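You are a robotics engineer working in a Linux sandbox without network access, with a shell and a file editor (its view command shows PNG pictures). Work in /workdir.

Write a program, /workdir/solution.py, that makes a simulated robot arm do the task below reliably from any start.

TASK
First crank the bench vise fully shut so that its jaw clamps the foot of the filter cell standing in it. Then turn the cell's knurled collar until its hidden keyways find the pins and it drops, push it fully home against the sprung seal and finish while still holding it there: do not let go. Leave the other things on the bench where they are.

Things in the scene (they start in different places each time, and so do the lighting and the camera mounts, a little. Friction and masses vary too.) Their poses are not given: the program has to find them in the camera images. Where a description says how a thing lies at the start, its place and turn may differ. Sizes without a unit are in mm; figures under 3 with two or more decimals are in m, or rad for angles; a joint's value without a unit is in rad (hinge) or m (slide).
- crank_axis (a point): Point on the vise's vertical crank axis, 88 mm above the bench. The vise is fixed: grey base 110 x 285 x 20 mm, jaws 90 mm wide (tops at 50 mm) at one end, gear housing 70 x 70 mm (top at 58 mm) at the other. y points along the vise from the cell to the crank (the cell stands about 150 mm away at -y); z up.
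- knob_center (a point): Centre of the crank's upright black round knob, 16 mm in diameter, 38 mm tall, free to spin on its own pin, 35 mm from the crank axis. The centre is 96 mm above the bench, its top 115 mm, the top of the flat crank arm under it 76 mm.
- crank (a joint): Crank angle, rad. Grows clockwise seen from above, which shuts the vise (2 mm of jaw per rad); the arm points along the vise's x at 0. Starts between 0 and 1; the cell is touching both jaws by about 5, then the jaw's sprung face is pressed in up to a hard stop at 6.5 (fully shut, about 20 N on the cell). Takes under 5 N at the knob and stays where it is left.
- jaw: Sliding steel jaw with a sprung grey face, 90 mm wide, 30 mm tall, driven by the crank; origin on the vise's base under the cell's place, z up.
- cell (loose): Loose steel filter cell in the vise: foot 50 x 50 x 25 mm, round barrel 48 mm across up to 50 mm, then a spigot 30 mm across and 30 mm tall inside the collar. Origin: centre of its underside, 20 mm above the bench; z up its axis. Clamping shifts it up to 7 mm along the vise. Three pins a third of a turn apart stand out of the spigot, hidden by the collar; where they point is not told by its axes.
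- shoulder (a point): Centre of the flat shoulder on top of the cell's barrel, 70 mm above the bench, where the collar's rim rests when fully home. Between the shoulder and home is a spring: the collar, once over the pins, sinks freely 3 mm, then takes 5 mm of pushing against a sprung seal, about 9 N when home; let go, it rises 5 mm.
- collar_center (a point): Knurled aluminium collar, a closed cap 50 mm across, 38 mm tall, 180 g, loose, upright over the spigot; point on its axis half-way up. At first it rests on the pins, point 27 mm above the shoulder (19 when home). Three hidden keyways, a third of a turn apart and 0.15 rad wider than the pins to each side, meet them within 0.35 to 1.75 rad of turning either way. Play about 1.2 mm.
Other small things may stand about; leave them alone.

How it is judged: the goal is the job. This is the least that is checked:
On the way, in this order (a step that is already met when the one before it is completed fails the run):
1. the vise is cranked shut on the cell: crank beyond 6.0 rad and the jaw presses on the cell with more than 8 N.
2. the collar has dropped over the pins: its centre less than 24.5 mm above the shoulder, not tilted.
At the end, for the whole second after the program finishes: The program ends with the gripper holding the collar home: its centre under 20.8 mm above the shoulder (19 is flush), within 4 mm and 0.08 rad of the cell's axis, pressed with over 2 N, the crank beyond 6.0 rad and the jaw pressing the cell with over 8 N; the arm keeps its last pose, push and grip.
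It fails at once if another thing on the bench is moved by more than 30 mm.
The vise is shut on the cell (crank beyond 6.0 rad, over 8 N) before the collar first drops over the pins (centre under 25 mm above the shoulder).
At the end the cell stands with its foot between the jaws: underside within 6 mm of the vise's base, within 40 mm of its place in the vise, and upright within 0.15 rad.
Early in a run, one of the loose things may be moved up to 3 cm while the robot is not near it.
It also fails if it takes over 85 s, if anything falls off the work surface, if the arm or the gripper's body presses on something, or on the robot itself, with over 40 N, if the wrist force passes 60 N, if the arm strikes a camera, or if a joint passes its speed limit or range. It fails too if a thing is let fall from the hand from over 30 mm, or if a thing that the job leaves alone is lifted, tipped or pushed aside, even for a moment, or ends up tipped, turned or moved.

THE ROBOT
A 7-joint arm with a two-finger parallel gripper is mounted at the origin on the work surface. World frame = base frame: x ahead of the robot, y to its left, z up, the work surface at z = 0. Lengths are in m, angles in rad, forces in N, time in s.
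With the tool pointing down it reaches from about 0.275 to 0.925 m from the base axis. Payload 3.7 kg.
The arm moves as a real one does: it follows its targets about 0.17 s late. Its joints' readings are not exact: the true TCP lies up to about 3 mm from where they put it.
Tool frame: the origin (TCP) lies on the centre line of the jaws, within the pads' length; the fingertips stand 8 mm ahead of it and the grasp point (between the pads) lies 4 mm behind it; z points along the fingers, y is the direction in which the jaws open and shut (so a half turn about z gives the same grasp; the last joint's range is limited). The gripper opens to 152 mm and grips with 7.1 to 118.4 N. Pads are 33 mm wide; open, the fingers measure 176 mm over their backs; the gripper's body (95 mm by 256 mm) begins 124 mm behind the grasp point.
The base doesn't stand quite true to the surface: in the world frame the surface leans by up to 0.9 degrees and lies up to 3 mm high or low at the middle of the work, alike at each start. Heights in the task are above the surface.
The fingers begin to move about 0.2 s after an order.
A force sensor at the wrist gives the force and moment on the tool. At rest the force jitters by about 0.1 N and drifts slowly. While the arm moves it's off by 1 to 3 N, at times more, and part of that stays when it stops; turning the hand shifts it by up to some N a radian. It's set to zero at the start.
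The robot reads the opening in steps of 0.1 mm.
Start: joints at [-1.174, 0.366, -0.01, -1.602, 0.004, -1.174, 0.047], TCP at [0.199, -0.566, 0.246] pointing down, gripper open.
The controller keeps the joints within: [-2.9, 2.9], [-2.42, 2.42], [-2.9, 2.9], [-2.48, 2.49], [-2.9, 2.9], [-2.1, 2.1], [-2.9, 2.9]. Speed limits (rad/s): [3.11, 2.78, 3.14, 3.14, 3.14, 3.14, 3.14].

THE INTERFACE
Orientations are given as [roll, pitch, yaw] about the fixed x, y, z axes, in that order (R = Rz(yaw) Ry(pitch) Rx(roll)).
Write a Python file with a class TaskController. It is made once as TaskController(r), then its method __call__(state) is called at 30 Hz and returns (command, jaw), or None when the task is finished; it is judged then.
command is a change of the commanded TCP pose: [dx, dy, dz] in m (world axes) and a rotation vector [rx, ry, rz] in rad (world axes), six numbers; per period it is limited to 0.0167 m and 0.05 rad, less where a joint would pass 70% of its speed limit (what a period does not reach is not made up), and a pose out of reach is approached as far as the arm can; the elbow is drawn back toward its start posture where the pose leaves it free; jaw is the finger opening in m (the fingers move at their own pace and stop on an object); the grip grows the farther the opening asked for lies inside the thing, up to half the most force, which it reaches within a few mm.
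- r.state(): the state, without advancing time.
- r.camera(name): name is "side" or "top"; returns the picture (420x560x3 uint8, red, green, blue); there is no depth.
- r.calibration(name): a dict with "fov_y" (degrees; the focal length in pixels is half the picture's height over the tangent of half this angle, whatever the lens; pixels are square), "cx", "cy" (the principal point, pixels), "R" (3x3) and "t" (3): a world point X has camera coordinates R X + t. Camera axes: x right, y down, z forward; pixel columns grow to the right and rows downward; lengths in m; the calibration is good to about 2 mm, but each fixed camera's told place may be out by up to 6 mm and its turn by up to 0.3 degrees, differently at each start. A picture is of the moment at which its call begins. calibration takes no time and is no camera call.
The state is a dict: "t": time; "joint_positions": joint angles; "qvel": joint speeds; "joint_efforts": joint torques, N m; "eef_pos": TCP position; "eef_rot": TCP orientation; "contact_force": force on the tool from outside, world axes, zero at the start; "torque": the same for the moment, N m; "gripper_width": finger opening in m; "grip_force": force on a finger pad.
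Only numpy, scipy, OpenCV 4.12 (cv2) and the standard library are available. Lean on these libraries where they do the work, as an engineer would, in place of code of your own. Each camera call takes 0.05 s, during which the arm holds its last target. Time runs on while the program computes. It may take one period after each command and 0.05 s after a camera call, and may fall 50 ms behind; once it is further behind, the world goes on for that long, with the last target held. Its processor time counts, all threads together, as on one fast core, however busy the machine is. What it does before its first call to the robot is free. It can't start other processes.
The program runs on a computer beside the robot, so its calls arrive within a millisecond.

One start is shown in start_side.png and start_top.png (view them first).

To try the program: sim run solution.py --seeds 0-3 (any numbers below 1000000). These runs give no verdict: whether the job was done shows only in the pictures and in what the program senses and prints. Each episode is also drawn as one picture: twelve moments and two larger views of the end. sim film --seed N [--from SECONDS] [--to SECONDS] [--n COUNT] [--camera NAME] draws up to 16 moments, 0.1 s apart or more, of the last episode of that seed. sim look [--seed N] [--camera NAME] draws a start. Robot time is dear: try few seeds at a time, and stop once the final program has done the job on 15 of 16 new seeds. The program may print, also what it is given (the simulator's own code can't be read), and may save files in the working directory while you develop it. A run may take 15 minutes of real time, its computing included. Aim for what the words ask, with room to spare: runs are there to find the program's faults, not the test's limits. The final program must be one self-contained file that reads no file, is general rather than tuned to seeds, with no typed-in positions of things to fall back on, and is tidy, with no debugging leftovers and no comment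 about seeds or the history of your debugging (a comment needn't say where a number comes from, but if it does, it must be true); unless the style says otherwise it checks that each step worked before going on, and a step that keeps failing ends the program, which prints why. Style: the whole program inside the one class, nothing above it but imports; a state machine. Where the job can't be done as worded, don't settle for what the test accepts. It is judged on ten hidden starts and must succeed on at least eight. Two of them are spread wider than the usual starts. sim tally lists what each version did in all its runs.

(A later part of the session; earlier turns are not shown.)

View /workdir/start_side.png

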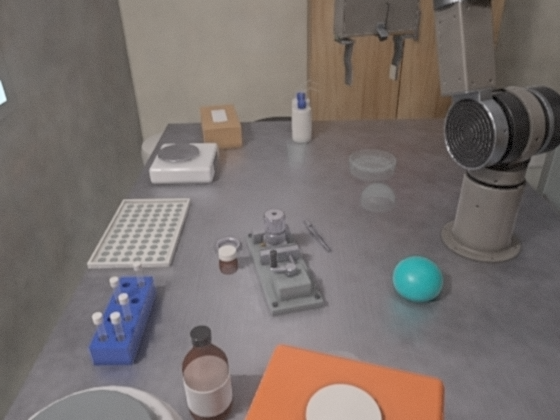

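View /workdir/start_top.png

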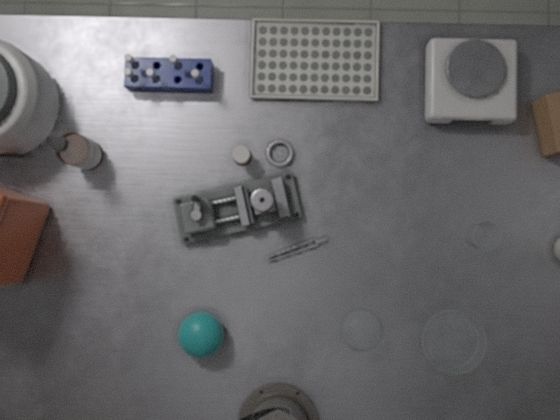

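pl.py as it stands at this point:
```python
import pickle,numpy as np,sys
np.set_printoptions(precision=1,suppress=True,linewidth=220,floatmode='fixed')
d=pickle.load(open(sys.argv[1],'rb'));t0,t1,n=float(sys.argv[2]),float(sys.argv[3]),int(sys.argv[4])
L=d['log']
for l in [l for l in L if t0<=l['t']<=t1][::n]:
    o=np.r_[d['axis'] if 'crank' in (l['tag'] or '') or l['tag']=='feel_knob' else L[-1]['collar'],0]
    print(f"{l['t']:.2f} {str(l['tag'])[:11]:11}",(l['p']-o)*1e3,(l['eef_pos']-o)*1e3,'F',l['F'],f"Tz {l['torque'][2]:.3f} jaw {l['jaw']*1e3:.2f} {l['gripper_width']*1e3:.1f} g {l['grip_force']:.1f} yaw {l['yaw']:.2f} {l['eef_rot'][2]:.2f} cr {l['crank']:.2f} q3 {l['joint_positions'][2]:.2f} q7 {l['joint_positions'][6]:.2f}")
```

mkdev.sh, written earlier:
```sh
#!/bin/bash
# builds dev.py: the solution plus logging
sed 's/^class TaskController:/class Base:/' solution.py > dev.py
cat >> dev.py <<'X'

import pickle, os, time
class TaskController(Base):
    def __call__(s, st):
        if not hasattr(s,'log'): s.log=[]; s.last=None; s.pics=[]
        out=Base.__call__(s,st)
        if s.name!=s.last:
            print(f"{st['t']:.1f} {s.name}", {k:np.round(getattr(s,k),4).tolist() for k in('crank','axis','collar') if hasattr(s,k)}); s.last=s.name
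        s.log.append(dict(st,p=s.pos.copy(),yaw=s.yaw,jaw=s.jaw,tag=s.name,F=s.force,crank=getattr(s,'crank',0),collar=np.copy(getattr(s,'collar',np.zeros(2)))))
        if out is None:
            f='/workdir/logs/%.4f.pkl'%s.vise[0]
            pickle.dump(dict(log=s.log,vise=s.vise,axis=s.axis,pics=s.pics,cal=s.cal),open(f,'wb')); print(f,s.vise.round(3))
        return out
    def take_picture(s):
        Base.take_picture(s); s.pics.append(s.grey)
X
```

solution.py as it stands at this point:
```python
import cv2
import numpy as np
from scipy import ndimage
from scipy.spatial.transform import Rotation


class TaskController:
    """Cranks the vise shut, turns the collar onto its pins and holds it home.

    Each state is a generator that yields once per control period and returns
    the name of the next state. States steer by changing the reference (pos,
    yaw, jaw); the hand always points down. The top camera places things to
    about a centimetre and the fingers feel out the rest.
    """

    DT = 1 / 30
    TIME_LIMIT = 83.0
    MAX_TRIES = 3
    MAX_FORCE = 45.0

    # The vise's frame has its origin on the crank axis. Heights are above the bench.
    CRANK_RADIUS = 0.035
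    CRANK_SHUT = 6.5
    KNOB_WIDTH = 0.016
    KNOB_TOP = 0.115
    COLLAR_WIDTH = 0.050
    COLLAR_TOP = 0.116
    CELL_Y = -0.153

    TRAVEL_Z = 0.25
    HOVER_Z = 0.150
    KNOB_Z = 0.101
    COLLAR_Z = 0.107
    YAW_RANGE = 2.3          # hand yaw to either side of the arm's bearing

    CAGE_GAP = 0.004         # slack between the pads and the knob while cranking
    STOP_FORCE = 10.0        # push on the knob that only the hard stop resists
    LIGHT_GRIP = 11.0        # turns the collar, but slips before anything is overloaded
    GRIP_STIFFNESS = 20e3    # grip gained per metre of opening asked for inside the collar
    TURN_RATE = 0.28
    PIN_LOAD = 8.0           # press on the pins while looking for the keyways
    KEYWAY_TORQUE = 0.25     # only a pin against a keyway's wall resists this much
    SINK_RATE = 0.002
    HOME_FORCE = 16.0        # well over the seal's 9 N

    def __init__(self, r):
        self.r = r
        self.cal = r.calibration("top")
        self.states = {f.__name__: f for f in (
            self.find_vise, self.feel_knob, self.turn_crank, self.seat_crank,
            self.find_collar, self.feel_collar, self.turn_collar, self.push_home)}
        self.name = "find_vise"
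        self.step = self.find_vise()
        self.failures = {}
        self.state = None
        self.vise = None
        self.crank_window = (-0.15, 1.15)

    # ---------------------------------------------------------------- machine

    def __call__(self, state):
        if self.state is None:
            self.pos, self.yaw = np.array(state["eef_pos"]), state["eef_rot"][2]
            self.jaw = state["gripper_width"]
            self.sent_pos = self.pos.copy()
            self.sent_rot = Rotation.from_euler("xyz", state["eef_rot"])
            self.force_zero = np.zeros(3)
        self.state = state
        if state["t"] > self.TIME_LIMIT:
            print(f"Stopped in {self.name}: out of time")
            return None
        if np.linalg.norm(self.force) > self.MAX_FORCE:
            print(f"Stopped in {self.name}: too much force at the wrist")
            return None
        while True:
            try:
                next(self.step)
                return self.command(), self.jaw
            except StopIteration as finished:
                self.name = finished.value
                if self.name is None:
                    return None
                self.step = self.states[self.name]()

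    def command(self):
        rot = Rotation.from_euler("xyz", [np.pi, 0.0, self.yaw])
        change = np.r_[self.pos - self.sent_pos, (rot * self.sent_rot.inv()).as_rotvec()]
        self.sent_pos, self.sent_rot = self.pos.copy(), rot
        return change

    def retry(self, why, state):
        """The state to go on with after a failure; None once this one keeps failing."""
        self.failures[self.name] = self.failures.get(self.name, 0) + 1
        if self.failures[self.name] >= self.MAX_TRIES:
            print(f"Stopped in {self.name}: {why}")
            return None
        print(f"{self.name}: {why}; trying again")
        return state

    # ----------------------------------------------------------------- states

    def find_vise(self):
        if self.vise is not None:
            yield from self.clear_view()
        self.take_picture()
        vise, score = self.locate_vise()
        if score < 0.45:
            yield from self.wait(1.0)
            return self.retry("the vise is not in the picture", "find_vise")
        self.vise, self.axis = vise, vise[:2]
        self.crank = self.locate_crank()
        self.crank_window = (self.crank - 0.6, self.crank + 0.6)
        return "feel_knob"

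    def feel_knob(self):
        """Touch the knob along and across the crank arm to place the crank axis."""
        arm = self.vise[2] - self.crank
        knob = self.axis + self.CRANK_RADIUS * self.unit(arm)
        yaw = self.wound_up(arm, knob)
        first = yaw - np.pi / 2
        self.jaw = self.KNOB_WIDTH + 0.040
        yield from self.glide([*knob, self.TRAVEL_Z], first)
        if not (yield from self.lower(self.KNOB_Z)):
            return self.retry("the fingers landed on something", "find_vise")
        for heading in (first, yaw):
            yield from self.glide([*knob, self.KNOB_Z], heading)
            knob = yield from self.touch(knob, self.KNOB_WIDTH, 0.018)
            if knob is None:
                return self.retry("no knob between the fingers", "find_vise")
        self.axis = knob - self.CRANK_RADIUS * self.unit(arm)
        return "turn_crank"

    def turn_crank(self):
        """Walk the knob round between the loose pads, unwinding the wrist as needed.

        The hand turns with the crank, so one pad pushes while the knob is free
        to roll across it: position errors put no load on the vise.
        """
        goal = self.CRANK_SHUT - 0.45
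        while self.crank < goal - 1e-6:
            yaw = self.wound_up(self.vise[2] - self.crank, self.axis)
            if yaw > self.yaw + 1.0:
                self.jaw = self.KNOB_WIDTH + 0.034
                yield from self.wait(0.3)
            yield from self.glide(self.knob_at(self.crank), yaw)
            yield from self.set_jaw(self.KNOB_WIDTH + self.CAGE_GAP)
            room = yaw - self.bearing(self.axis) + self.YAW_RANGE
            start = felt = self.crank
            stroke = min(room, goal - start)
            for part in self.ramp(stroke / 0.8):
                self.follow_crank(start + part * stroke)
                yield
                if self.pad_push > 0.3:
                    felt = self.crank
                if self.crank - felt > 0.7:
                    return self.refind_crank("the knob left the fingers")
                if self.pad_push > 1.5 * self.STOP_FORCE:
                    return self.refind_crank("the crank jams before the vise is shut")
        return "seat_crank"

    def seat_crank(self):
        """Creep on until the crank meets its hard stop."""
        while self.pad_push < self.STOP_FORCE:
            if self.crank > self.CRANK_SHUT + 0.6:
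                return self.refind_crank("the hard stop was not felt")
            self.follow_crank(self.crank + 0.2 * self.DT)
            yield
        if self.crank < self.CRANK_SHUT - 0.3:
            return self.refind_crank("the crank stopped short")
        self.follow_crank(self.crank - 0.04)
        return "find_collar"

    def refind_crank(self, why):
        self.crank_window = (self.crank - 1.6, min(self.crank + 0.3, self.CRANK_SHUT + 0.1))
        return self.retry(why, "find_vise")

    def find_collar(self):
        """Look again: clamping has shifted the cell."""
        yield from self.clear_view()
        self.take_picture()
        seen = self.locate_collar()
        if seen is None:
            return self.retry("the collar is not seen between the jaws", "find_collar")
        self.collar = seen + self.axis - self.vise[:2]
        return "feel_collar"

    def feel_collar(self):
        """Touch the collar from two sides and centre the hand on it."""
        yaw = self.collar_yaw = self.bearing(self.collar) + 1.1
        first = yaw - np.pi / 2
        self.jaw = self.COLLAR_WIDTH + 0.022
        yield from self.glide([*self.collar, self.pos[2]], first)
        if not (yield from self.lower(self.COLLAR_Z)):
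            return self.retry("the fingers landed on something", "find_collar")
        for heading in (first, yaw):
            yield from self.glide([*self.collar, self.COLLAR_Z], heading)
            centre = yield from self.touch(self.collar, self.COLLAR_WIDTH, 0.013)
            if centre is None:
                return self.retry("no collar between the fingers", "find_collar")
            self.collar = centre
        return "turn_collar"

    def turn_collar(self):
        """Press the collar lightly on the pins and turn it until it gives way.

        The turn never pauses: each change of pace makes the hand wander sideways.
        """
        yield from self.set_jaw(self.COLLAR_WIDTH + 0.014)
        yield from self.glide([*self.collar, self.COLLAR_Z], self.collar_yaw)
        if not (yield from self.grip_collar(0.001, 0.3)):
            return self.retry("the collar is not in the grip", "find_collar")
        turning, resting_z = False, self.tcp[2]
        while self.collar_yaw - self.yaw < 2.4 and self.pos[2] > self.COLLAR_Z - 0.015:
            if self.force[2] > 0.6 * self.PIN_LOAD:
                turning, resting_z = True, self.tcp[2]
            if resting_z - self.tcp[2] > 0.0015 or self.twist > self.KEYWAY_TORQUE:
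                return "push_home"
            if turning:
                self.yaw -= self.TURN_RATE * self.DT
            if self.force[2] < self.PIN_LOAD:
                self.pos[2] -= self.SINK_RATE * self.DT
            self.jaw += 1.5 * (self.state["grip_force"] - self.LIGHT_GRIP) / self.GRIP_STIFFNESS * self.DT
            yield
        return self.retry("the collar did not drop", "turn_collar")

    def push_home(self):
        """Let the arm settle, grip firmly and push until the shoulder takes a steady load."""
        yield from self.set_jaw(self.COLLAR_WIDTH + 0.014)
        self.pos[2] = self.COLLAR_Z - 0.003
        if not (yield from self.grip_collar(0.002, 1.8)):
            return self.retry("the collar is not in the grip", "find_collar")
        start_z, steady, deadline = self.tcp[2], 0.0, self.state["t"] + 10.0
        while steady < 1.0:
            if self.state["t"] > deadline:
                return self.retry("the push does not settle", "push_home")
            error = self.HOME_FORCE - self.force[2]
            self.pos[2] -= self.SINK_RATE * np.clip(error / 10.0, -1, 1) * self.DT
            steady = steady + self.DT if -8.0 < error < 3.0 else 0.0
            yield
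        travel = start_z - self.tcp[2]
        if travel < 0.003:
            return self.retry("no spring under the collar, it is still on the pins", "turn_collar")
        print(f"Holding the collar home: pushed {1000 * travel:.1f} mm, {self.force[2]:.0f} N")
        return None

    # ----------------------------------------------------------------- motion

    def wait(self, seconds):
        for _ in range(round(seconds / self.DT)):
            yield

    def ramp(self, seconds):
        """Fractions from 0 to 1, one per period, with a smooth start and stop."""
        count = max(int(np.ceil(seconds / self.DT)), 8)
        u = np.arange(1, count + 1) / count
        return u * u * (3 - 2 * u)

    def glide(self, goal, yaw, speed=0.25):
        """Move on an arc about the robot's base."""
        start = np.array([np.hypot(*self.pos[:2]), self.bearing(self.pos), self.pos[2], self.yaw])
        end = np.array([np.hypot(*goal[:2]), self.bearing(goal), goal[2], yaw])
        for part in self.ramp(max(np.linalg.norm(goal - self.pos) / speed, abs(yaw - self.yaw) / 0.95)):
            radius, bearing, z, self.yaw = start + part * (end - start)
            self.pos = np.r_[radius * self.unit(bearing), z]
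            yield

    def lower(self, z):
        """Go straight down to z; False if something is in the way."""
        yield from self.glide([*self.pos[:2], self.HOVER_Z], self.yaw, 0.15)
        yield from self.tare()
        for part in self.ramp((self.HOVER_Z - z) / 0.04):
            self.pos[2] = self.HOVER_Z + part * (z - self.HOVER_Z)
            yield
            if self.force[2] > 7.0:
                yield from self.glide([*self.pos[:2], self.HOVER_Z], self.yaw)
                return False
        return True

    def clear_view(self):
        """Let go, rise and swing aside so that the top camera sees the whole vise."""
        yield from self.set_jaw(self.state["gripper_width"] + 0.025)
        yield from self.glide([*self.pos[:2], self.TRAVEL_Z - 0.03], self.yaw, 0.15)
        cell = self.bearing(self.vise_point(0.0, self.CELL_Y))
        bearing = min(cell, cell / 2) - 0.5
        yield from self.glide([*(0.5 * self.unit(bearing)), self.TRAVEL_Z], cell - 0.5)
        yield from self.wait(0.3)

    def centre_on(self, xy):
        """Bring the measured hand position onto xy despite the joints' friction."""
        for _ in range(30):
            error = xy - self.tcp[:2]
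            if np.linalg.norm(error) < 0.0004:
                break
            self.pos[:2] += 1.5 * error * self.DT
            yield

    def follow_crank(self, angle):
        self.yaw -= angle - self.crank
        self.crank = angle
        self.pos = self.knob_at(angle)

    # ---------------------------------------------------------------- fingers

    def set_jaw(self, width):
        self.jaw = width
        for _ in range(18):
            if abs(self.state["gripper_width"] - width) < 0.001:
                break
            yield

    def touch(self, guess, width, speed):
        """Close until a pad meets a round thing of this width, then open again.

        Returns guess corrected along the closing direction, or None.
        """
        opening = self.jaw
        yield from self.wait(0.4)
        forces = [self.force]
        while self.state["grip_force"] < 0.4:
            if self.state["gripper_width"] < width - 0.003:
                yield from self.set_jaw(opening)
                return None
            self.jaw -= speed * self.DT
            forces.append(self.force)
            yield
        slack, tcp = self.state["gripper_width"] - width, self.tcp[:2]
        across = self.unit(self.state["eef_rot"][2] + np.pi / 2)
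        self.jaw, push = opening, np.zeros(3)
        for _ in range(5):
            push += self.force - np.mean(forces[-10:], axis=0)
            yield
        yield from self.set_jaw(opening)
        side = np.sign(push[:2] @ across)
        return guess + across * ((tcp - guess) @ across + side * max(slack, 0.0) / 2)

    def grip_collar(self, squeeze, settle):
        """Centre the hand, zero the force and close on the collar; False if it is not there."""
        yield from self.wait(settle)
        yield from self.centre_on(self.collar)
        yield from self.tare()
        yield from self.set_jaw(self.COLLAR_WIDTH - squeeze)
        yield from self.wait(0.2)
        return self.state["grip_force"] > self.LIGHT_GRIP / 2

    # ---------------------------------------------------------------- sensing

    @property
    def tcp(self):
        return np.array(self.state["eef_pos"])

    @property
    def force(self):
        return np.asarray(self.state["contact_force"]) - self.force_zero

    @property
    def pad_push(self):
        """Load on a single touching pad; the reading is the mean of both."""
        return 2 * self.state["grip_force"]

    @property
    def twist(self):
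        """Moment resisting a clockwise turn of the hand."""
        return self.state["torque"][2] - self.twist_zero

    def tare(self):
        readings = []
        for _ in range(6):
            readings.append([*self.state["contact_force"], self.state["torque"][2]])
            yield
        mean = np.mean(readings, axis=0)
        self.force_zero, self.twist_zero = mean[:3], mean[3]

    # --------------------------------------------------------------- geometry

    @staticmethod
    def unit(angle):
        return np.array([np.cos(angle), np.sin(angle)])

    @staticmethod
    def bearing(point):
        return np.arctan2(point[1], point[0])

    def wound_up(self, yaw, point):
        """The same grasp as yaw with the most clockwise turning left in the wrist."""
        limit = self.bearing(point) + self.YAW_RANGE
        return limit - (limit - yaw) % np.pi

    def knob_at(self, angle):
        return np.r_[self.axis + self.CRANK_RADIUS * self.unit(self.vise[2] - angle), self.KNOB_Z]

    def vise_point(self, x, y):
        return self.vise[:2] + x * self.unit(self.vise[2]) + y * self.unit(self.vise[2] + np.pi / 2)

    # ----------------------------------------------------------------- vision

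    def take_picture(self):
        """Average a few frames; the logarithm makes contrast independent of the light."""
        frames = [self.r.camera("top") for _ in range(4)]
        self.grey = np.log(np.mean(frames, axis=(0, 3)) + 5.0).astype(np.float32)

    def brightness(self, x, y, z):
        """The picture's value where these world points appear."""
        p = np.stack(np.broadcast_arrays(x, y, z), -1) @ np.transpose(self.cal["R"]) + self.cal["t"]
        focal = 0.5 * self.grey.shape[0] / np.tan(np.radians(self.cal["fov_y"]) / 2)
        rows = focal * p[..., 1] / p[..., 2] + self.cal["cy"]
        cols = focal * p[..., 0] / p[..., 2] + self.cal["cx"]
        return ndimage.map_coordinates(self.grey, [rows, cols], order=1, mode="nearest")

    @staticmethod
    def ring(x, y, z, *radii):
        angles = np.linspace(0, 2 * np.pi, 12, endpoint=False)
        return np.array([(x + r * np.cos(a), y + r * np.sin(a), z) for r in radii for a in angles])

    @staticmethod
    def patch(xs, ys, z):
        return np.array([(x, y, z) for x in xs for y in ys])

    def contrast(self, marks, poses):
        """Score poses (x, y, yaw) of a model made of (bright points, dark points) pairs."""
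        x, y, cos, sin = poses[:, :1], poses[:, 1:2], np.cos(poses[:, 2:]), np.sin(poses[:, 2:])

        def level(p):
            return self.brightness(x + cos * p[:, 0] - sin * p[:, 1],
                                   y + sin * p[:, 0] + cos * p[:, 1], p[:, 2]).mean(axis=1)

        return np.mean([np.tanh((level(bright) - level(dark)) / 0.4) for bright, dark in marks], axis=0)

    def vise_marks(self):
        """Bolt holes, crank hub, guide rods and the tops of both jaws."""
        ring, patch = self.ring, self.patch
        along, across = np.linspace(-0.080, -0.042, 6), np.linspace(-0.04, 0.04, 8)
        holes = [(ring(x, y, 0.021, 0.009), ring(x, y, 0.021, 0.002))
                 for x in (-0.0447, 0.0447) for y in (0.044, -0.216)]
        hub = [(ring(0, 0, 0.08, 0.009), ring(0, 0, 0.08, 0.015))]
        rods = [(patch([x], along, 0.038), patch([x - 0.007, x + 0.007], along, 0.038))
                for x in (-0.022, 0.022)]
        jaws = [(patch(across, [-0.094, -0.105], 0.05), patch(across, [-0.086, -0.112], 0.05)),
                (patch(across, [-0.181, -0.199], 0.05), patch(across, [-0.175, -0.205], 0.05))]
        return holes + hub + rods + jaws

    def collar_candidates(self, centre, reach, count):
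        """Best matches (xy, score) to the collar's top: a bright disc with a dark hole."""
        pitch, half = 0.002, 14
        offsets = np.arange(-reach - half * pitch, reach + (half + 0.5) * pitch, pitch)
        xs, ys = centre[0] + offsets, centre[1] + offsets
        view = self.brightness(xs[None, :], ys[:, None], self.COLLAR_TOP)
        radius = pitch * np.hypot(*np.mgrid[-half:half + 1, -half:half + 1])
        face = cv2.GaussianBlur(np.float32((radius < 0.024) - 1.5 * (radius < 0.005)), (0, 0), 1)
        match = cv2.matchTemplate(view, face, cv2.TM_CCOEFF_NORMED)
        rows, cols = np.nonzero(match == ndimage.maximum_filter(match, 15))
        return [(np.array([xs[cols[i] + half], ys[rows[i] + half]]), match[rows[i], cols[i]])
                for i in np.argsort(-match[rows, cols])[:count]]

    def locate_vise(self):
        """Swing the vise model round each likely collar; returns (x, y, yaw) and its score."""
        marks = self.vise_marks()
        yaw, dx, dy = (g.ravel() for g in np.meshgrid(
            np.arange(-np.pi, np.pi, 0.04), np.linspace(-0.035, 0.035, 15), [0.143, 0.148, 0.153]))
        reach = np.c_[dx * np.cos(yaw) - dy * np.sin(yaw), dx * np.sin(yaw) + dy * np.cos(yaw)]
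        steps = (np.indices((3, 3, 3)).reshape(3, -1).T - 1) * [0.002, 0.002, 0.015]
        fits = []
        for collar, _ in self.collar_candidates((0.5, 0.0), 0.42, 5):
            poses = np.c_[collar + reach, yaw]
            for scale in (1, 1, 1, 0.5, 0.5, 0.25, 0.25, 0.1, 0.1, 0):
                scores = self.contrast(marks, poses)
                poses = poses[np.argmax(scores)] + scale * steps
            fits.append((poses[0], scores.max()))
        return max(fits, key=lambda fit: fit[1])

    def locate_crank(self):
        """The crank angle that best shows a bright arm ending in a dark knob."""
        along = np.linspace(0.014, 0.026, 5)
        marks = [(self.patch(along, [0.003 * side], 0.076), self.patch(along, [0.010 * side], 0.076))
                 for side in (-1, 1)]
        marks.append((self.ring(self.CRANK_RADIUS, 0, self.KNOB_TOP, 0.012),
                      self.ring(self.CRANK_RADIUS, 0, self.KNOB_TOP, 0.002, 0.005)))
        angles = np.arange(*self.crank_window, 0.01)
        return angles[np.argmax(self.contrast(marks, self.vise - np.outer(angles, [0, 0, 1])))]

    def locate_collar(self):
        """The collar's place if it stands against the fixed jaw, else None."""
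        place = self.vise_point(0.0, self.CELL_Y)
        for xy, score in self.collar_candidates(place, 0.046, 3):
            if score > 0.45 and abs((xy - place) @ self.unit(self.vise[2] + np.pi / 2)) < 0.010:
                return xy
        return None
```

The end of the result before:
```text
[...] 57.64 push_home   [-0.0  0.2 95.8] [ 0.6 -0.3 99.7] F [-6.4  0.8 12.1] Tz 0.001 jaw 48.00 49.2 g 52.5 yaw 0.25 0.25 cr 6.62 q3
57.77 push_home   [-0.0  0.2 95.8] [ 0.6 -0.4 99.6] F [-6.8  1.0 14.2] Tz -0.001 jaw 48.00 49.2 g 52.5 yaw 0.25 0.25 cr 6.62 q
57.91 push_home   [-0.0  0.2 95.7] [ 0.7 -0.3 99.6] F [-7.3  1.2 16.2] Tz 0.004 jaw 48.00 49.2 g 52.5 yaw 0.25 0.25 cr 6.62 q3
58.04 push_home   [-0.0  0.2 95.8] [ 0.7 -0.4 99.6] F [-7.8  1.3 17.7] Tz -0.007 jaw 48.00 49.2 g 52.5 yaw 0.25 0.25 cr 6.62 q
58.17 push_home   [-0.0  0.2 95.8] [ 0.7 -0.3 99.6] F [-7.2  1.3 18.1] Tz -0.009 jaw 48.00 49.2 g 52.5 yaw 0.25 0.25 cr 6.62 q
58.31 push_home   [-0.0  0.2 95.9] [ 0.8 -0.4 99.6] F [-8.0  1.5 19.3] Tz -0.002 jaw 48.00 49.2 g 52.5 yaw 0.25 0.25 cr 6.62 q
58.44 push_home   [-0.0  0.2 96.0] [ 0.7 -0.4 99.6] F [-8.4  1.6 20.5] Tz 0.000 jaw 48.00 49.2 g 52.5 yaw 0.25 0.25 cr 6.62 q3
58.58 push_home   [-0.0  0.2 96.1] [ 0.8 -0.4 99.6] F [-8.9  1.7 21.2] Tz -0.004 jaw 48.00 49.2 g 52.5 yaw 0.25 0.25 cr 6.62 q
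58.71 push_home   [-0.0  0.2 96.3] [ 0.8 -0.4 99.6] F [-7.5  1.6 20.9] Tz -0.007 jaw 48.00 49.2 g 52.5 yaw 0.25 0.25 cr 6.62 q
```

```bash
cd /workdir; python3 - <<'E'
s=open('solution.py').read()
def between(a,b,new):
    global s
    i=s.index(a);j=s.index(b,i);s=s[:i]+new+s[j:]
between("        start_z, steady, deadline","        travel = start_z",'''        start_z, steady, deadline = self.tcp[2], 0.0, self.state["t"] + 10.0
        rest_offset = self.pos[2] - start_z
        while steady < 1.0:
            if self.state["t"] > deadline:
                return self.retry("the push does not build up", "push_home")
            # The arm pushes ever harder while its target lies below it, so the
            # target's lead shrinks to almost nothing as the load builds.
            missing = self.HOME_FORCE - self.force[2]
            lead = max(0.0004 * missing, 0.0002)
            self.pos[2] = max(self.pos[2] - self.SINK_RATE * self.DT, self.tcp[2] + rest_offset - lead)
            steady = steady + self.DT if missing < 3.0 else 0.0
            yield
''')
open('solution.py','w').write(s)
E
cat > summ.py <<'E'
import pickle,numpy as np,sys,glob,os
for f in sorted(glob.glob('logs/0*.pkl'),key=os.path.getmtime)[-int(sys.argv[1]):]:
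    d=pickle.load(open(f,'rb'));L=d['log']
    g=lambda t:[l for l in L if l['tag']==t]
    tc=g('turn_collar');ph=g('push_home');cr=g('turn_crank');sc=g('seat_crank')
    if not ph: print(f,'incomplete');continue
    a=d['axis'];rad=[np.linalg.norm(l['eef_pos'][:2]-a)-.035 for l in cr];z=[l['eef_pos'][2] for l in cr]
    tl=[l for l in tc if l['grip_force']>5]
    print(f[5:],d['vise'].round(2),'camoff',((a-d['vise'][:2])*1e3).round(1),'stop %.2f'%sc[-1]['crank'],'push %.1f/%.1f'%(2*np.median([l['grip_force'] for l in cr if l['grip_force']>0]),2*max(l['grip_force'] for l in cr)),
     'rad %.0f %.0f z %.0f %.0f'%(min(rad)*1e3,max(rad)*1e3,min(z)*1e3,max(z)*1e3),'dcol',((L[-1]['collar']-g('feel_collar')[0]['collar'])*1e3).round(1),
     'turn %.2f Fz %.0f Fxy %.0f'%(tc[0]['yaw']-tc[-1]['yaw'],max(l['F'][2] for l in tl),max(np.hypot(*l['F'][:2]) for l in tl)),'endF',L[-1]['F'].round(0),'z %.1f'%(L[-1]['eef_pos'][2]*1e3),'t %.0f'%L[-1]['t'])
E
./mkdev.sh; sim run dev.py --seeds 3-6 | grep -v "{'crank\|^    /work\|printed"; python3 summ.py 4
```

```text
seed 3: ran (65.63 s, 0.3 s of it while the program computed)
  peaks (forces smoothed over 0.04 s; joint_speed as a share of its limit): {'wrist_N': 23.5, 'joint_speed': 0.4}
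    Holding the collar home: pushed 5.1 mm, 16 N
seed 4: ran (61.52 s, 0.45 s of it while the program computed)
  peaks (forces smoothed over 0.04 s; joint_speed as a share of its limit): {'wrist_N': 24.83, 'joint_speed': 0.41}
    Holding the collar home: pushed 5.1 mm, 22 N
seed 5: ran (60.78 s, 0.38 s of it while the program computed)
  peaks (forces smoothed over 0.04 s; joint_speed as a share of its limit): {'wrist_N': 27.54, 'joint_speed': 0.41}
    Holding the collar home: pushed 5.1 mm, 24 N
seed 6: ran (58.25 s, 0.38 s of it while the program computed)
  peaks (forces smoothed over 0.04 s; joint_speed as a share of its limit): {'wrist_N': 34.16, 'joint_speed': 0.41}
    Holding the collar home: pushed 5.2 mm, 32 N
seed 3 drawn, picture: /workdir/pics/film_28_3.png
seed 4 drawn, picture: /workdir/pics/film_28_4.png
seed 5 drawn, picture: /workdir/pics/film_28_5.png
seed 6 drawn, picture: /workdir/pics/film_28_6.png
4 run
0.4864.pkl [ 0.49  0.1  -0.  ] camoff [-0.4  2.2] stop 6.62 push 3.0/3.6 rad -5 3 z 98 105 dcol [ 0.7 -1. ] turn 1.48 Fz 11 Fxy 5 endF [-10.   1.  32.] z 99.5 t 57
0.4946.pkl [ 0.49  0.2  -0.06] camoff [-1.1  0.4] stop 6.68 push 2.8/3.5 rad -5 5 z 98 105 dcol [ 1.3 -1.4] turn 0.54 Fz 11 Fxy 2 endF [-8.  1. 24.] z 99.6 t 59
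0.5990.pkl [ 0.6   0.01 -0.22] camoff [3.6 0.3] stop 6.66 push 2.9/3.6 rad -5 5 z 98 105 dcol [ 0.9 -1. ] turn 0.97 Fz 11 Fxy 2 endF [-7.  5. 22.] z 99.6 t 60
0.5429.pkl [ 0.54 -0.06  0.21] camoff [-2.3  2.8] stop 6.62 push 2.9/3.7 rad -5 5 z 98 105 dcol [-0.7 -1.1] turn 1.38 Fz 12 Fxy 3 endF [-6.  1. 16.] z 99.7 t 64
```

```bash
cd /workdir; python3 pl.py logs/0.4864.pkl 52.5 90 3|cut -c1-126;python3 pl.py logs/0.5429.pkl 57 90 5|cut -c1-126
```

View /workdir/pics/film_28_6.png

```text
52.52 push_home   [ -0.2   0.2 104.0] [ -0.1  -0.3 104.7] F [-0.1 -0.5  0.3] Tz -0.049 jaw 48.00 49.2 g 48.3 yaw -0.48 -0.48 c
52.62 push_home   [ -0.2   0.2 104.0] [ -0.1  -0.3 104.7] F [-0.1 -0.6  0.1] Tz -0.038 jaw 48.00 49.2 g 48.3 yaw -0.48 -0.48 c
52.72 push_home   [ -0.2   0.2 103.8] [ -0.1  -0.3 104.7] F [-0.2 -0.7  0.2] Tz -0.044 jaw 48.00 49.2 g 48.3 yaw -0.48 -0.48 c
52.82 push_home   [ -0.2   0.2 103.6] [ -0.1  -0.3 104.7] F [-0.5 -0.7  0.7] Tz -0.042 jaw 48.00 49.2 g 48.3 yaw -0.48 -0.48 c
52.92 push_home   [ -0.2   0.2 103.4] [ -0.1  -0.3 104.5] F [-0.6 -0.7  1.1] Tz -0.049 jaw 48.00 49.2 g 48.3 yaw -0.48 -0.48 c
53.02 push_home   [ -0.2   0.2 103.2] [ -0.1  -0.3 104.3] F [-0.6 -0.6  1.2] Tz -0.057 jaw 48.00 49.2 g 48.3 yaw -0.48 -0.48 c
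53.12 push_home   [ -0.2   0.2 103.0] [ -0.1  -0.3 104.1] F [-0.7 -0.8  1.3] Tz -0.056 jaw 48.00 49.2 g 48.3 yaw -0.48 -0.48 c
53.22 push_home   [ -0.2   0.2 102.8] [ -0.1  -0.3 103.9] F [-0.7 -0.9  1.6] Tz -0.045 jaw 48.00 49.2 g 48.3 yaw -0.48 -0.48 c
53.32 push_home   [ -0.2   0.2 102.6] [ -0.1  -0.3 103.7] F [-0.9 -0.9  2.0] Tz -0.052 jaw 48.00 49.2 g 48.3 yaw -0.48 -0.48 c
53.42 push_home   [ -0.2   0.2 102.4] [ -0.1  -0.3 103.5] F [-0.7 -1.1  2.4] Tz -0.054 jaw 48.00 49.2 g 48.3 yaw -0.48 -0.48 c
53.52 push_home   [ -0.2   0.2 102.2] [ -0.1  -0.3 103.3] F [-0.9 -1.0  2.8] Tz -0.043 jaw 48.00 49.2 g 48.3 yaw -0.48 -0.48 c
53.62 push_home   [ -0.2   0.2 102.0] [ -0.1  -0.3 103.1] F [-1.1 -1.1  3.1] Tz -0.048 jaw 48.00 49.2 g 48.3 yaw -0.48 -0.48 c
53.72 push_home   [ -0.2   0.2 101.8] [ -0.1  -0.3 102.9] F [-1.3 -1.2  3.5] Tz -0.046 jaw 48.00 49.2 g 48.3 yaw -0.48 -0.48 c
53.82 push_home   [ -0.2   0.2 101.6] [ -0.1  -0.3 102.8] F [-1.5 -1.5  3.6] Tz -0.048 jaw 48.00 49.2 g 48.3 yaw -0.48 -0.48 c
53.92 push_home   [ -0.2   0.2 101.4] [ -0.1  -0.3 102.6] F [-1.2 -1.5  3.8] Tz -0.051 jaw 48.00 49.2 g 48.3 yaw -0.48 -0.48 c
54.02 push_home   [ -0.2   0.2 101.2] [ -0.1  -0.3 102.4] F [-1.3 -1.3  3.9] Tz -0.059 jaw 48.00 49.2 g 48.3 yaw -0.48 -0.48 c
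54.12 push_home   [ -0.2   0.2 101.0] [ -0.1  -0.3 102.2] F [-1.3 -1.3  4.2] Tz -0.057 jaw 48.00 49.2 g 48.3 yaw -0.48 -0.48 c
54.22 push_home   [ -0.2   0.2 100.8] [ -0.1  -0.3 102.0] F [-1.6 -1.5  4.4] Tz -0.063 jaw 48.00 49.2 g 48.3 yaw -0.48 -0.48 c
54.32 push_home   [ -0.2   0.2 100.6] [ -0.1  -0.3 101.8] F [-1.7 -1.4  4.6] Tz -0.058 jaw 48.00 49.2 g 48.3 yaw -0.48 -0.48 c
54.42 push_home   [ -0.2   0.2 100.4] [ -0.1  -0.3 101.6] F [-1.8 -1.6  4.6] Tz -0.054 jaw 48.00 49.2 g 48.3 yaw -0.48 -0.48 c
54.52 push_home   [ -0.2   0.2 100.2] [ -0.1  -0.3 101.5] F [-1.9 -1.6  4.9] Tz -0.064 jaw 48.00 49.2 g 48.3 yaw -0.48 -0.48 c
54.62 push_home   [ -0.2   0.2 100.0] [ -0.1  -0.3 101.3] F [-2.1 -1.7  5.0] Tz -0.055 jaw 48.00 49.2 g 48.3 yaw -0.48 -0.48 c
54.72 push_home   [-0.2  0.2 99.8] [ -0.1  -0.3 101.2] F [-2.2 -2.0  5.2] Tz -0.058 jaw 48.00 49.2 g 48.3 yaw -0.48 -0.48 cr 6
54.82 push_home   [-0.2  0.2 99.6] [ -0.1  -0.3 101.0] F [-2.3 -2.2  5.4] Tz -0.047 jaw 48.00 49.2 g 48.3 yaw -0.48 -0.48 cr 6
54.92 push_home   [-0.2  0.2 99.4] [ -0.1  -0.3 100.9] F [-2.5 -2.2  5.6] Tz -0.052 jaw 48.00 49.2 g 48.3 yaw -0.48 -0.48 cr 6
55.02 push_home   [-0.2  0.2 99.2] [ -0.1  -0.3 100.7] F [-2.6 -2.2  5.8] Tz -0.051 jaw 48.00 49.2 g 48.3 yaw -0.48 -0.48 cr 6
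55.12 push_home   [-0.2  0.2 99.0] [ -0.1  -0.3 100.6] F [-2.6 -2.1  6.0] Tz -0.054 jaw 48.00 49.2 g 48.3 yaw -0.48 -0.48 cr 6
55.22 push_home   [-0.2  0.2 98.8] [ -0.1  -0.3 100.4] F [-2.6 -2.3  5.9] Tz -0.048 jaw 48.00 49.2 g 48.3 yaw -0.48 -0.48 cr 6
55.32 push_home   [-0.2  0.2 98.6] [ -0.1  -0.3 100.3] F [-2.6 -2.2  6.2] Tz -0.051 jaw 48.00 49.2 g 48.3 yaw -0.48 -0.48 cr 6
55.42 push_home   [-0.2  0.2 98.4] [ -0.1  -0.3 100.1] F [-2.7 -2.3  6.3] Tz -0.045 jaw 48.00 49.2 g 48.3 yaw -0.48 -0.48 cr 6
55.52 push_home   [-0.2  0.2 98.2] [ -0.1  -0.3 100.0] F [-2.7 -2.2  6.3] Tz -0.045 jaw 48.00 49.2 g 48.3 yaw -0.48 -0.48 cr 6
55.62 push_home   [-0.2  0.2 98.0] [-0.1 -0.3 99.9] F [-2.8 -2.4  6.6] Tz -0.035 jaw 48.00 49.2 g 48.3 yaw -0.48 -0.48 cr 6.58
55.72 push_home   [-0.2  0.2 97.8] [-0.1 -0.3 99.8] F [-3.0 -2.2  6.7] Tz -0.041 jaw 48.00 49.2 g 48.3 yaw -0.48 -0.48 cr 6.58
55.82 push_home   [-0.2  0.2 97.6] [-0.1 -0.3 99.7] F [-3.5 -1.9 10.3] Tz -0.038 jaw 48.00 49.2 g 48.4 yaw -0.48 -0.48 cr 6.58
55.92 push_home   [-0.2  0.2 98.1] [-0.1 -0.3 99.7] F [-4.0 -1.6 13.7] Tz -0.048 jaw 48.00 49.2 g 48.4 yaw -0.48 -0.48 cr 6.58
56.02 push_home   [-0.2  0.2 98.7] [-0.1 -0.3 99.6] F [-4.9 -1.1 16.4] Tz -0.042 jaw 48.00 49.2 g 48.4 yaw -0.48 -0.48 cr 6.58
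56.12 push_home   [-0.2  0.2 98.7] [-0.0 -0.3 99.6] F [-5.8 -0.7 17.7] Tz -0.049 jaw 48.00 49.2 g 48.4 yaw -0.48 -0.48 cr 6.58
56.22 push_home   [-0.2  0.2 98.7] [-0.0 -0.3 99.6] F [-6.7 -0.5 19.4] Tz -0.053 jaw 48.00 49.2 g 48.4 yaw -0.48 -0.48 cr 6.58
56.32 push_home   [-0.2  0.2 98.7] [ 0.0 -0.3 99.6] F [-7.5 -0.2 21.5] Tz -0.048 jaw 48.00 49.2 g 48.4 yaw -0.48 -0.48 cr 6.58
56.42 push_home   [-0.2  0.2 98.7] [-0.0 -0.3 99.6] F [-8.6  0.1 23.7] Tz -0.055 jaw 48.00 49.2 g 48.4 yaw -0.48 -0.48 cr 6.58
56.52 push_home   [-0.2  0.2 98.7] [ 0.1 -0.3 99.6] F [-8.8  0.4 25.3] Tz -0.050 jaw 48.00 49.2 g 48.4 yaw -0.48 -0.48 cr 6.58
56.62 push_home   [-0.2  0.2 98.7] [ 0.1 -0.3 99.6] F [-9.7  0.6 27.4] Tz -0.053 jaw 48.00 49.2 g 48.4 yaw -0.48 -0.48 cr 6.58
56.72 push_home   [-0.2  0.2 98.7] [ 0.1 -0.3 99.6] F [-10.6   0.9  29.4] Tz -0.049 jaw 48.00 49.2 g 48.4 yaw -0.48 -0.48 cr 6
56.82 push_home   [-0.2  0.2 98.6] [ 0.2 -0.4 99.6] F [-9.1  0.6 29.0] Tz -0.050 jaw 48.00 49.2 g 48.4 yaw -0.48 -0.48 cr 6.58
56.92 push_home   [-0.2  0.2 98.6] [ 0.2 -0.3 99.5] F [-10.1   0.8  31.2] Tz -0.055 jaw 48.00 49.2 g 48.4 yaw -0.48 -0.48 cr 6
57.00 push_home   [ -0.0   0.2 103.7] [ -0.0  -0.3 104.7] F [-0.6 -0.0  0.7] Tz -0.009 jaw 48.00 49.2 g 52.6 yaw -0.62 -0.62 c
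57.17 push_home   [ -0.0   0.2 103.4] [ -0.1  -0.3 104.5] F [-0.9  0.1  1.0] Tz -0.002 jaw 48.00 49.2 g 52.6 yaw -0.62 -0.62 c
57.33 push_home   [ -0.0   0.2 103.1] [ -0.1  -0.3 104.2] F [-0.9  0.2  1.4] Tz -0.004 jaw 48.00 49.2 g 52.6 yaw -0.62 -0.62 c
57.50 push_home   [ -0.0   0.2 102.7] [ -0.1  -0.3 103.9] F [-1.0  0.1  1.8] Tz 0.003 jaw 48.00 49.2 g 52.6 yaw -0.62 -0.62 cr
57.67 push_home   [ -0.0   0.2 102.4] [ -0.0  -0.3 103.6] F [-1.2 -0.0  2.2] Tz 0.004 jaw 48.00 49.2 g 52.6 yaw -0.62 -0.62 cr
57.83 push_home   [ -0.0   0.2 102.1] [ -0.0  -0.3 103.2] F [-1.3  0.1  2.7] Tz -0.011 jaw 48.00 49.2 g 52.6 yaw -0.62 -0.62 c
58.00 push_home   [ -0.0   0.2 101.7] [ -0.1  -0.3 102.9] F [-1.4  0.0  3.1] Tz -0.001 jaw 48.00 49.2 g 52.6 yaw -0.62 -0.62 c
58.17 push_home   [ -0.0   0.2 101.4] [ -0.0  -0.3 102.6] F [-1.9  0.1  3.6] Tz 0.005 jaw 48.00 49.2 g 52.6 yaw -0.62 -0.62 cr
58.33 push_home   [ -0.0   0.2 101.1] [ -0.0  -0.3 102.2] F [-2.0  0.1  4.0] Tz -0.003 jaw 48.00 49.2 g 52.6 yaw -0.62 -0.62 c
58.50 push_home   [ -0.0   0.2 100.7] [ -0.1  -0.3 101.9] F [-2.2  0.2  4.2] Tz -0.003 jaw 48.00 49.2 g 52.6 yaw -0.62 -0.62 c
58.67 push_home   [ -0.0   0.2 100.4] [ -0.1  -0.3 101.6] F [-2.6  0.1  4.5] Tz -0.002 jaw 48.00 49.2 g 52.6 yaw -0.62 -0.62 c
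58.83 push_home   [ -0.0   0.2 100.1] [ -0.1  -0.3 101.3] F [-3.0  0.4  4.7] Tz -0.004 jaw 48.00 49.2 g 52.6 yaw -0.62 -0.62 c
59.00 push_home   [-0.0  0.2 99.7] [ -0.0  -0.3 101.1] F [-3.0  0.3  5.1] Tz -0.004 jaw 48.00 49.2 g 52.6 yaw -0.62 -0.62 cr 6
59.17 push_home   [-0.0  0.2 99.4] [ -0.0  -0.3 100.8] F [-3.1  0.3  5.3] Tz -0.009 jaw 48.00 49.2 g 52.6 yaw -0.62 -0.62 cr 6
59.33 push_home   [-0.0  0.2 99.1] [ -0.0  -0.3 100.5] F [-3.1  0.4  5.7] Tz 0.000 jaw 48.00 49.2 g 52.6 yaw -0.62 -0.62 cr 6.
59.50 push_home   [-0.0  0.2 98.7] [ -0.0  -0.3 100.3] F [-3.3  0.4  6.1] Tz -0.002 jaw 48.00 49.2 g 52.6 yaw -0.62 -0.62 cr 6
59.67 push_home   [-0.0  0.2 98.4] [ -0.1  -0.3 100.0] F [-3.3  0.5  6.5] Tz -0.006 jaw 48.00 49.2 g 52.6 yaw -0.62 -0.62 cr 6
59.83 push_home   [-0.0  0.2 98.1] [-0.0 -0.3 99.8] F [-3.5  0.5  6.7] Tz -0.003 jaw 48.00 49.2 g 52.6 yaw -0.62 -0.62 cr 6.58
60.00 push_home   [-0.0  0.2 97.7] [-0.1 -0.3 99.7] F [-4.0  0.9 10.1] Tz -0.005 jaw 48.00 49.2 g 52.7 yaw -0.62 -0.62 cr 6.58
60.17 push_home   [-0.0  0.2 98.7] [ 0.0 -0.4 99.7] F [-5.0  1.8 15.3] Tz -0.015 jaw 48.00 49.2 g 52.7 yaw -0.62 -0.62 cr 6.58
60.33 push_home   [-0.0  0.2 98.7] [-0.0 -0.3 99.6] F [-6.8  2.8 18.6] Tz -0.003 jaw 48.00 49.2 g 52.7 yaw -0.62 -0.62 cr 6.58
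60.50 push_home   [-0.0  0.2 98.7] [ 0.0 -0.4 99.6] F [-8.3  3.5 21.8] Tz -0.013 jaw 48.00 49.2 g 52.7 yaw -0.62 -0.62 cr 6.58
60.67 push_home   [-0.0  0.2 98.4] [ 0.2 -0.4 99.7] F [-5.1  1.3  7.8] Tz -0.006 jaw 48.00 49.2 g 52.6 yaw -0.62 -0.62 cr 6.58
60.83 push_home   [-0.0  0.2 98.1] [ 0.2 -0.4 99.7] F [-6.8  2.2 11.0] Tz -0.006 jaw 48.00 49.2 g 52.7 yaw -0.62 -0.62 cr 6.58
61.00 push_home   [-0.0  0.2 98.7] [ 0.3 -0.4 99.7] F [-4.6  2.2 16.2] Tz -0.004 jaw 48.00 49.2 g 52.7 yaw -0.62 -0.62 cr 6.58
61.17 push_home   [-0.0  0.2 98.7] [ 0.3 -0.4 99.6] F [-5.3  2.5 20.1] Tz -0.019 jaw 48.00 49.2 g 52.7 yaw -0.62 -0.62 cr 6.58
61.33 push_home   [-0.0  0.2 98.5] [ 0.3 -0.4 99.7] F [-5.3  1.2  7.0] Tz -0.006 jaw 48.00 49.2 g 52.7 yaw -0.62 -0.62 cr 6.58
61.50 push_home   [-0.0  0.2 98.2] [ 0.3 -0.4 99.7] F [-3.7  1.5 14.2] Tz -0.018 jaw 48.00 49.2 g 52.7 yaw -0.62 -0.62 cr 6.58
61.67 push_home   [-0.0  0.2 98.7] [ 0.3 -0.4 99.7] F [-4.7  2.1 16.3] Tz -0.010 jaw 48.00 49.2 g 52.7 yaw -0.62 -0.62 cr 6.58
61.83 push_home   [-0.0  0.2 98.7] [ 0.3 -0.4 99.6] F [-5.9  2.6 18.1] Tz -0.021 jaw 48.00 49.2 g 52.7 yaw -0.62 -0.62 cr 6.58
62.00 push_home   [-0.0  0.2 98.6] [ 0.3 -0.4 99.7] F [-3.8  0.9  7.6] Tz 0.004 jaw 48.00 49.2 g 52.6 yaw -0.62 -0.62 cr 6.58 
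62.17 push_home   [-0.0  0.2 98.3] [ 0.3 -0.4 99.7] F [-2.5  0.6  9.4] Tz -0.006 jaw 48.00 49.2 g 52.7 yaw -0.62 -0.62 cr 6.58
62.33 push_home   [-0.0  0.2 97.9] [ 0.3 -0.4 99.7] F [-2.7  0.9 12.1] Tz -0.008 jaw 48.00 49.2 g 52.7 yaw -0.62 -0.62 cr 6.58
62.50 push_home   [-0.0  0.2 98.7] [ 0.3 -0.4 99.6] F [-4.1  1.7 16.9] Tz -0.011 jaw 48.00 49.2 g 52.7 yaw -0.62 -0.62 cr 6.58
62.67 push_home   [-0.0  0.2 98.7] [ 0.3 -0.4 99.7] F [-4.8  2.1 18.2] Tz -0.014 jaw 48.00 49.2 g 52.7 yaw -0.62 -0.62 cr 6.58
62.83 push_home   [-0.0  0.2 98.7] [ 0.3 -0.5 99.6] F [-5.5  2.5 19.6] Tz -0.013 jaw 48.00 49.2 g 52.7 yaw -0.62 -0.62 cr 6.58
63.00 push_home   [-0.0  0.2 98.5] [ 0.3 -0.4 99.7] F [-5.1  1.1  6.8] Tz 0.001 jaw 48.00 49.2 g 52.7 yaw -0.62 -0.62 cr 6.58 
63.17 push_home   [-0.0  0.2 98.1] [ 0.3 -0.4 99.7] F [-2.8  0.5 12.2] Tz 0.003 jaw 48.00 49.2 g 52.7 yaw -0.62 -0.62 cr 6.58 
63.33 push_home   [-0.0  0.2 97.9] [ 0.3 -0.4 99.7] F [-3.3  0.5 13.4] Tz 0.016 jaw 48.00 49.2 g 52.7 yaw -0.62 -0.62 cr 6.58 
63.50 push_home   [-0.0  0.2 98.3] [ 0.3 -0.4 99.7] F [-3.8  0.7 14.5] Tz 0.029 jaw 48.00 49.2 g 52.7 yaw -0.62 -0.62 cr 6.58 
63.67 push_home   [-0.0  0.2 98.7] [ 0.3 -0.4 99.7] F [-4.2  2.3 15.3] Tz -0.005 jaw 48.00 49.2 g 52.7 yaw -0.62 -0.62 cr 6.58
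63.83 push_home   [-0.0  0.2 98.7] [ 0.3 -0.4 99.6] F [-5.2  2.0 15.9] Tz -0.035 jaw 48.00 49.2 g 52.7 yaw -0.62 -0.62 cr 6.58
64.00 push_home   [-0.0  0.2 98.7] [ 0.3 -0.4 99.6] F [-5.7  1.7 16.0] Tz -0.040 jaw 48.00 49.2 g 52.7 yaw -0.62 -0.62 cr 6.58
64.17 push_home   [-0.0  0.2 98.7] [ 0.3 -0.4 99.6] F [-6.0  1.6 16.1] Tz -0.035 jaw 48.00 49.2 g 52.7 yaw -0.62 -0.62 cr 6.58
64.33 None        [-0.0  0.2 98.7] [ 0.3 -0.4 99.7] F [-6.3  1.5 16.4] Tz -0.047 jaw 48.00 49.2 g 52.7 yaw -0.62 -0.62 cr 6.58
```

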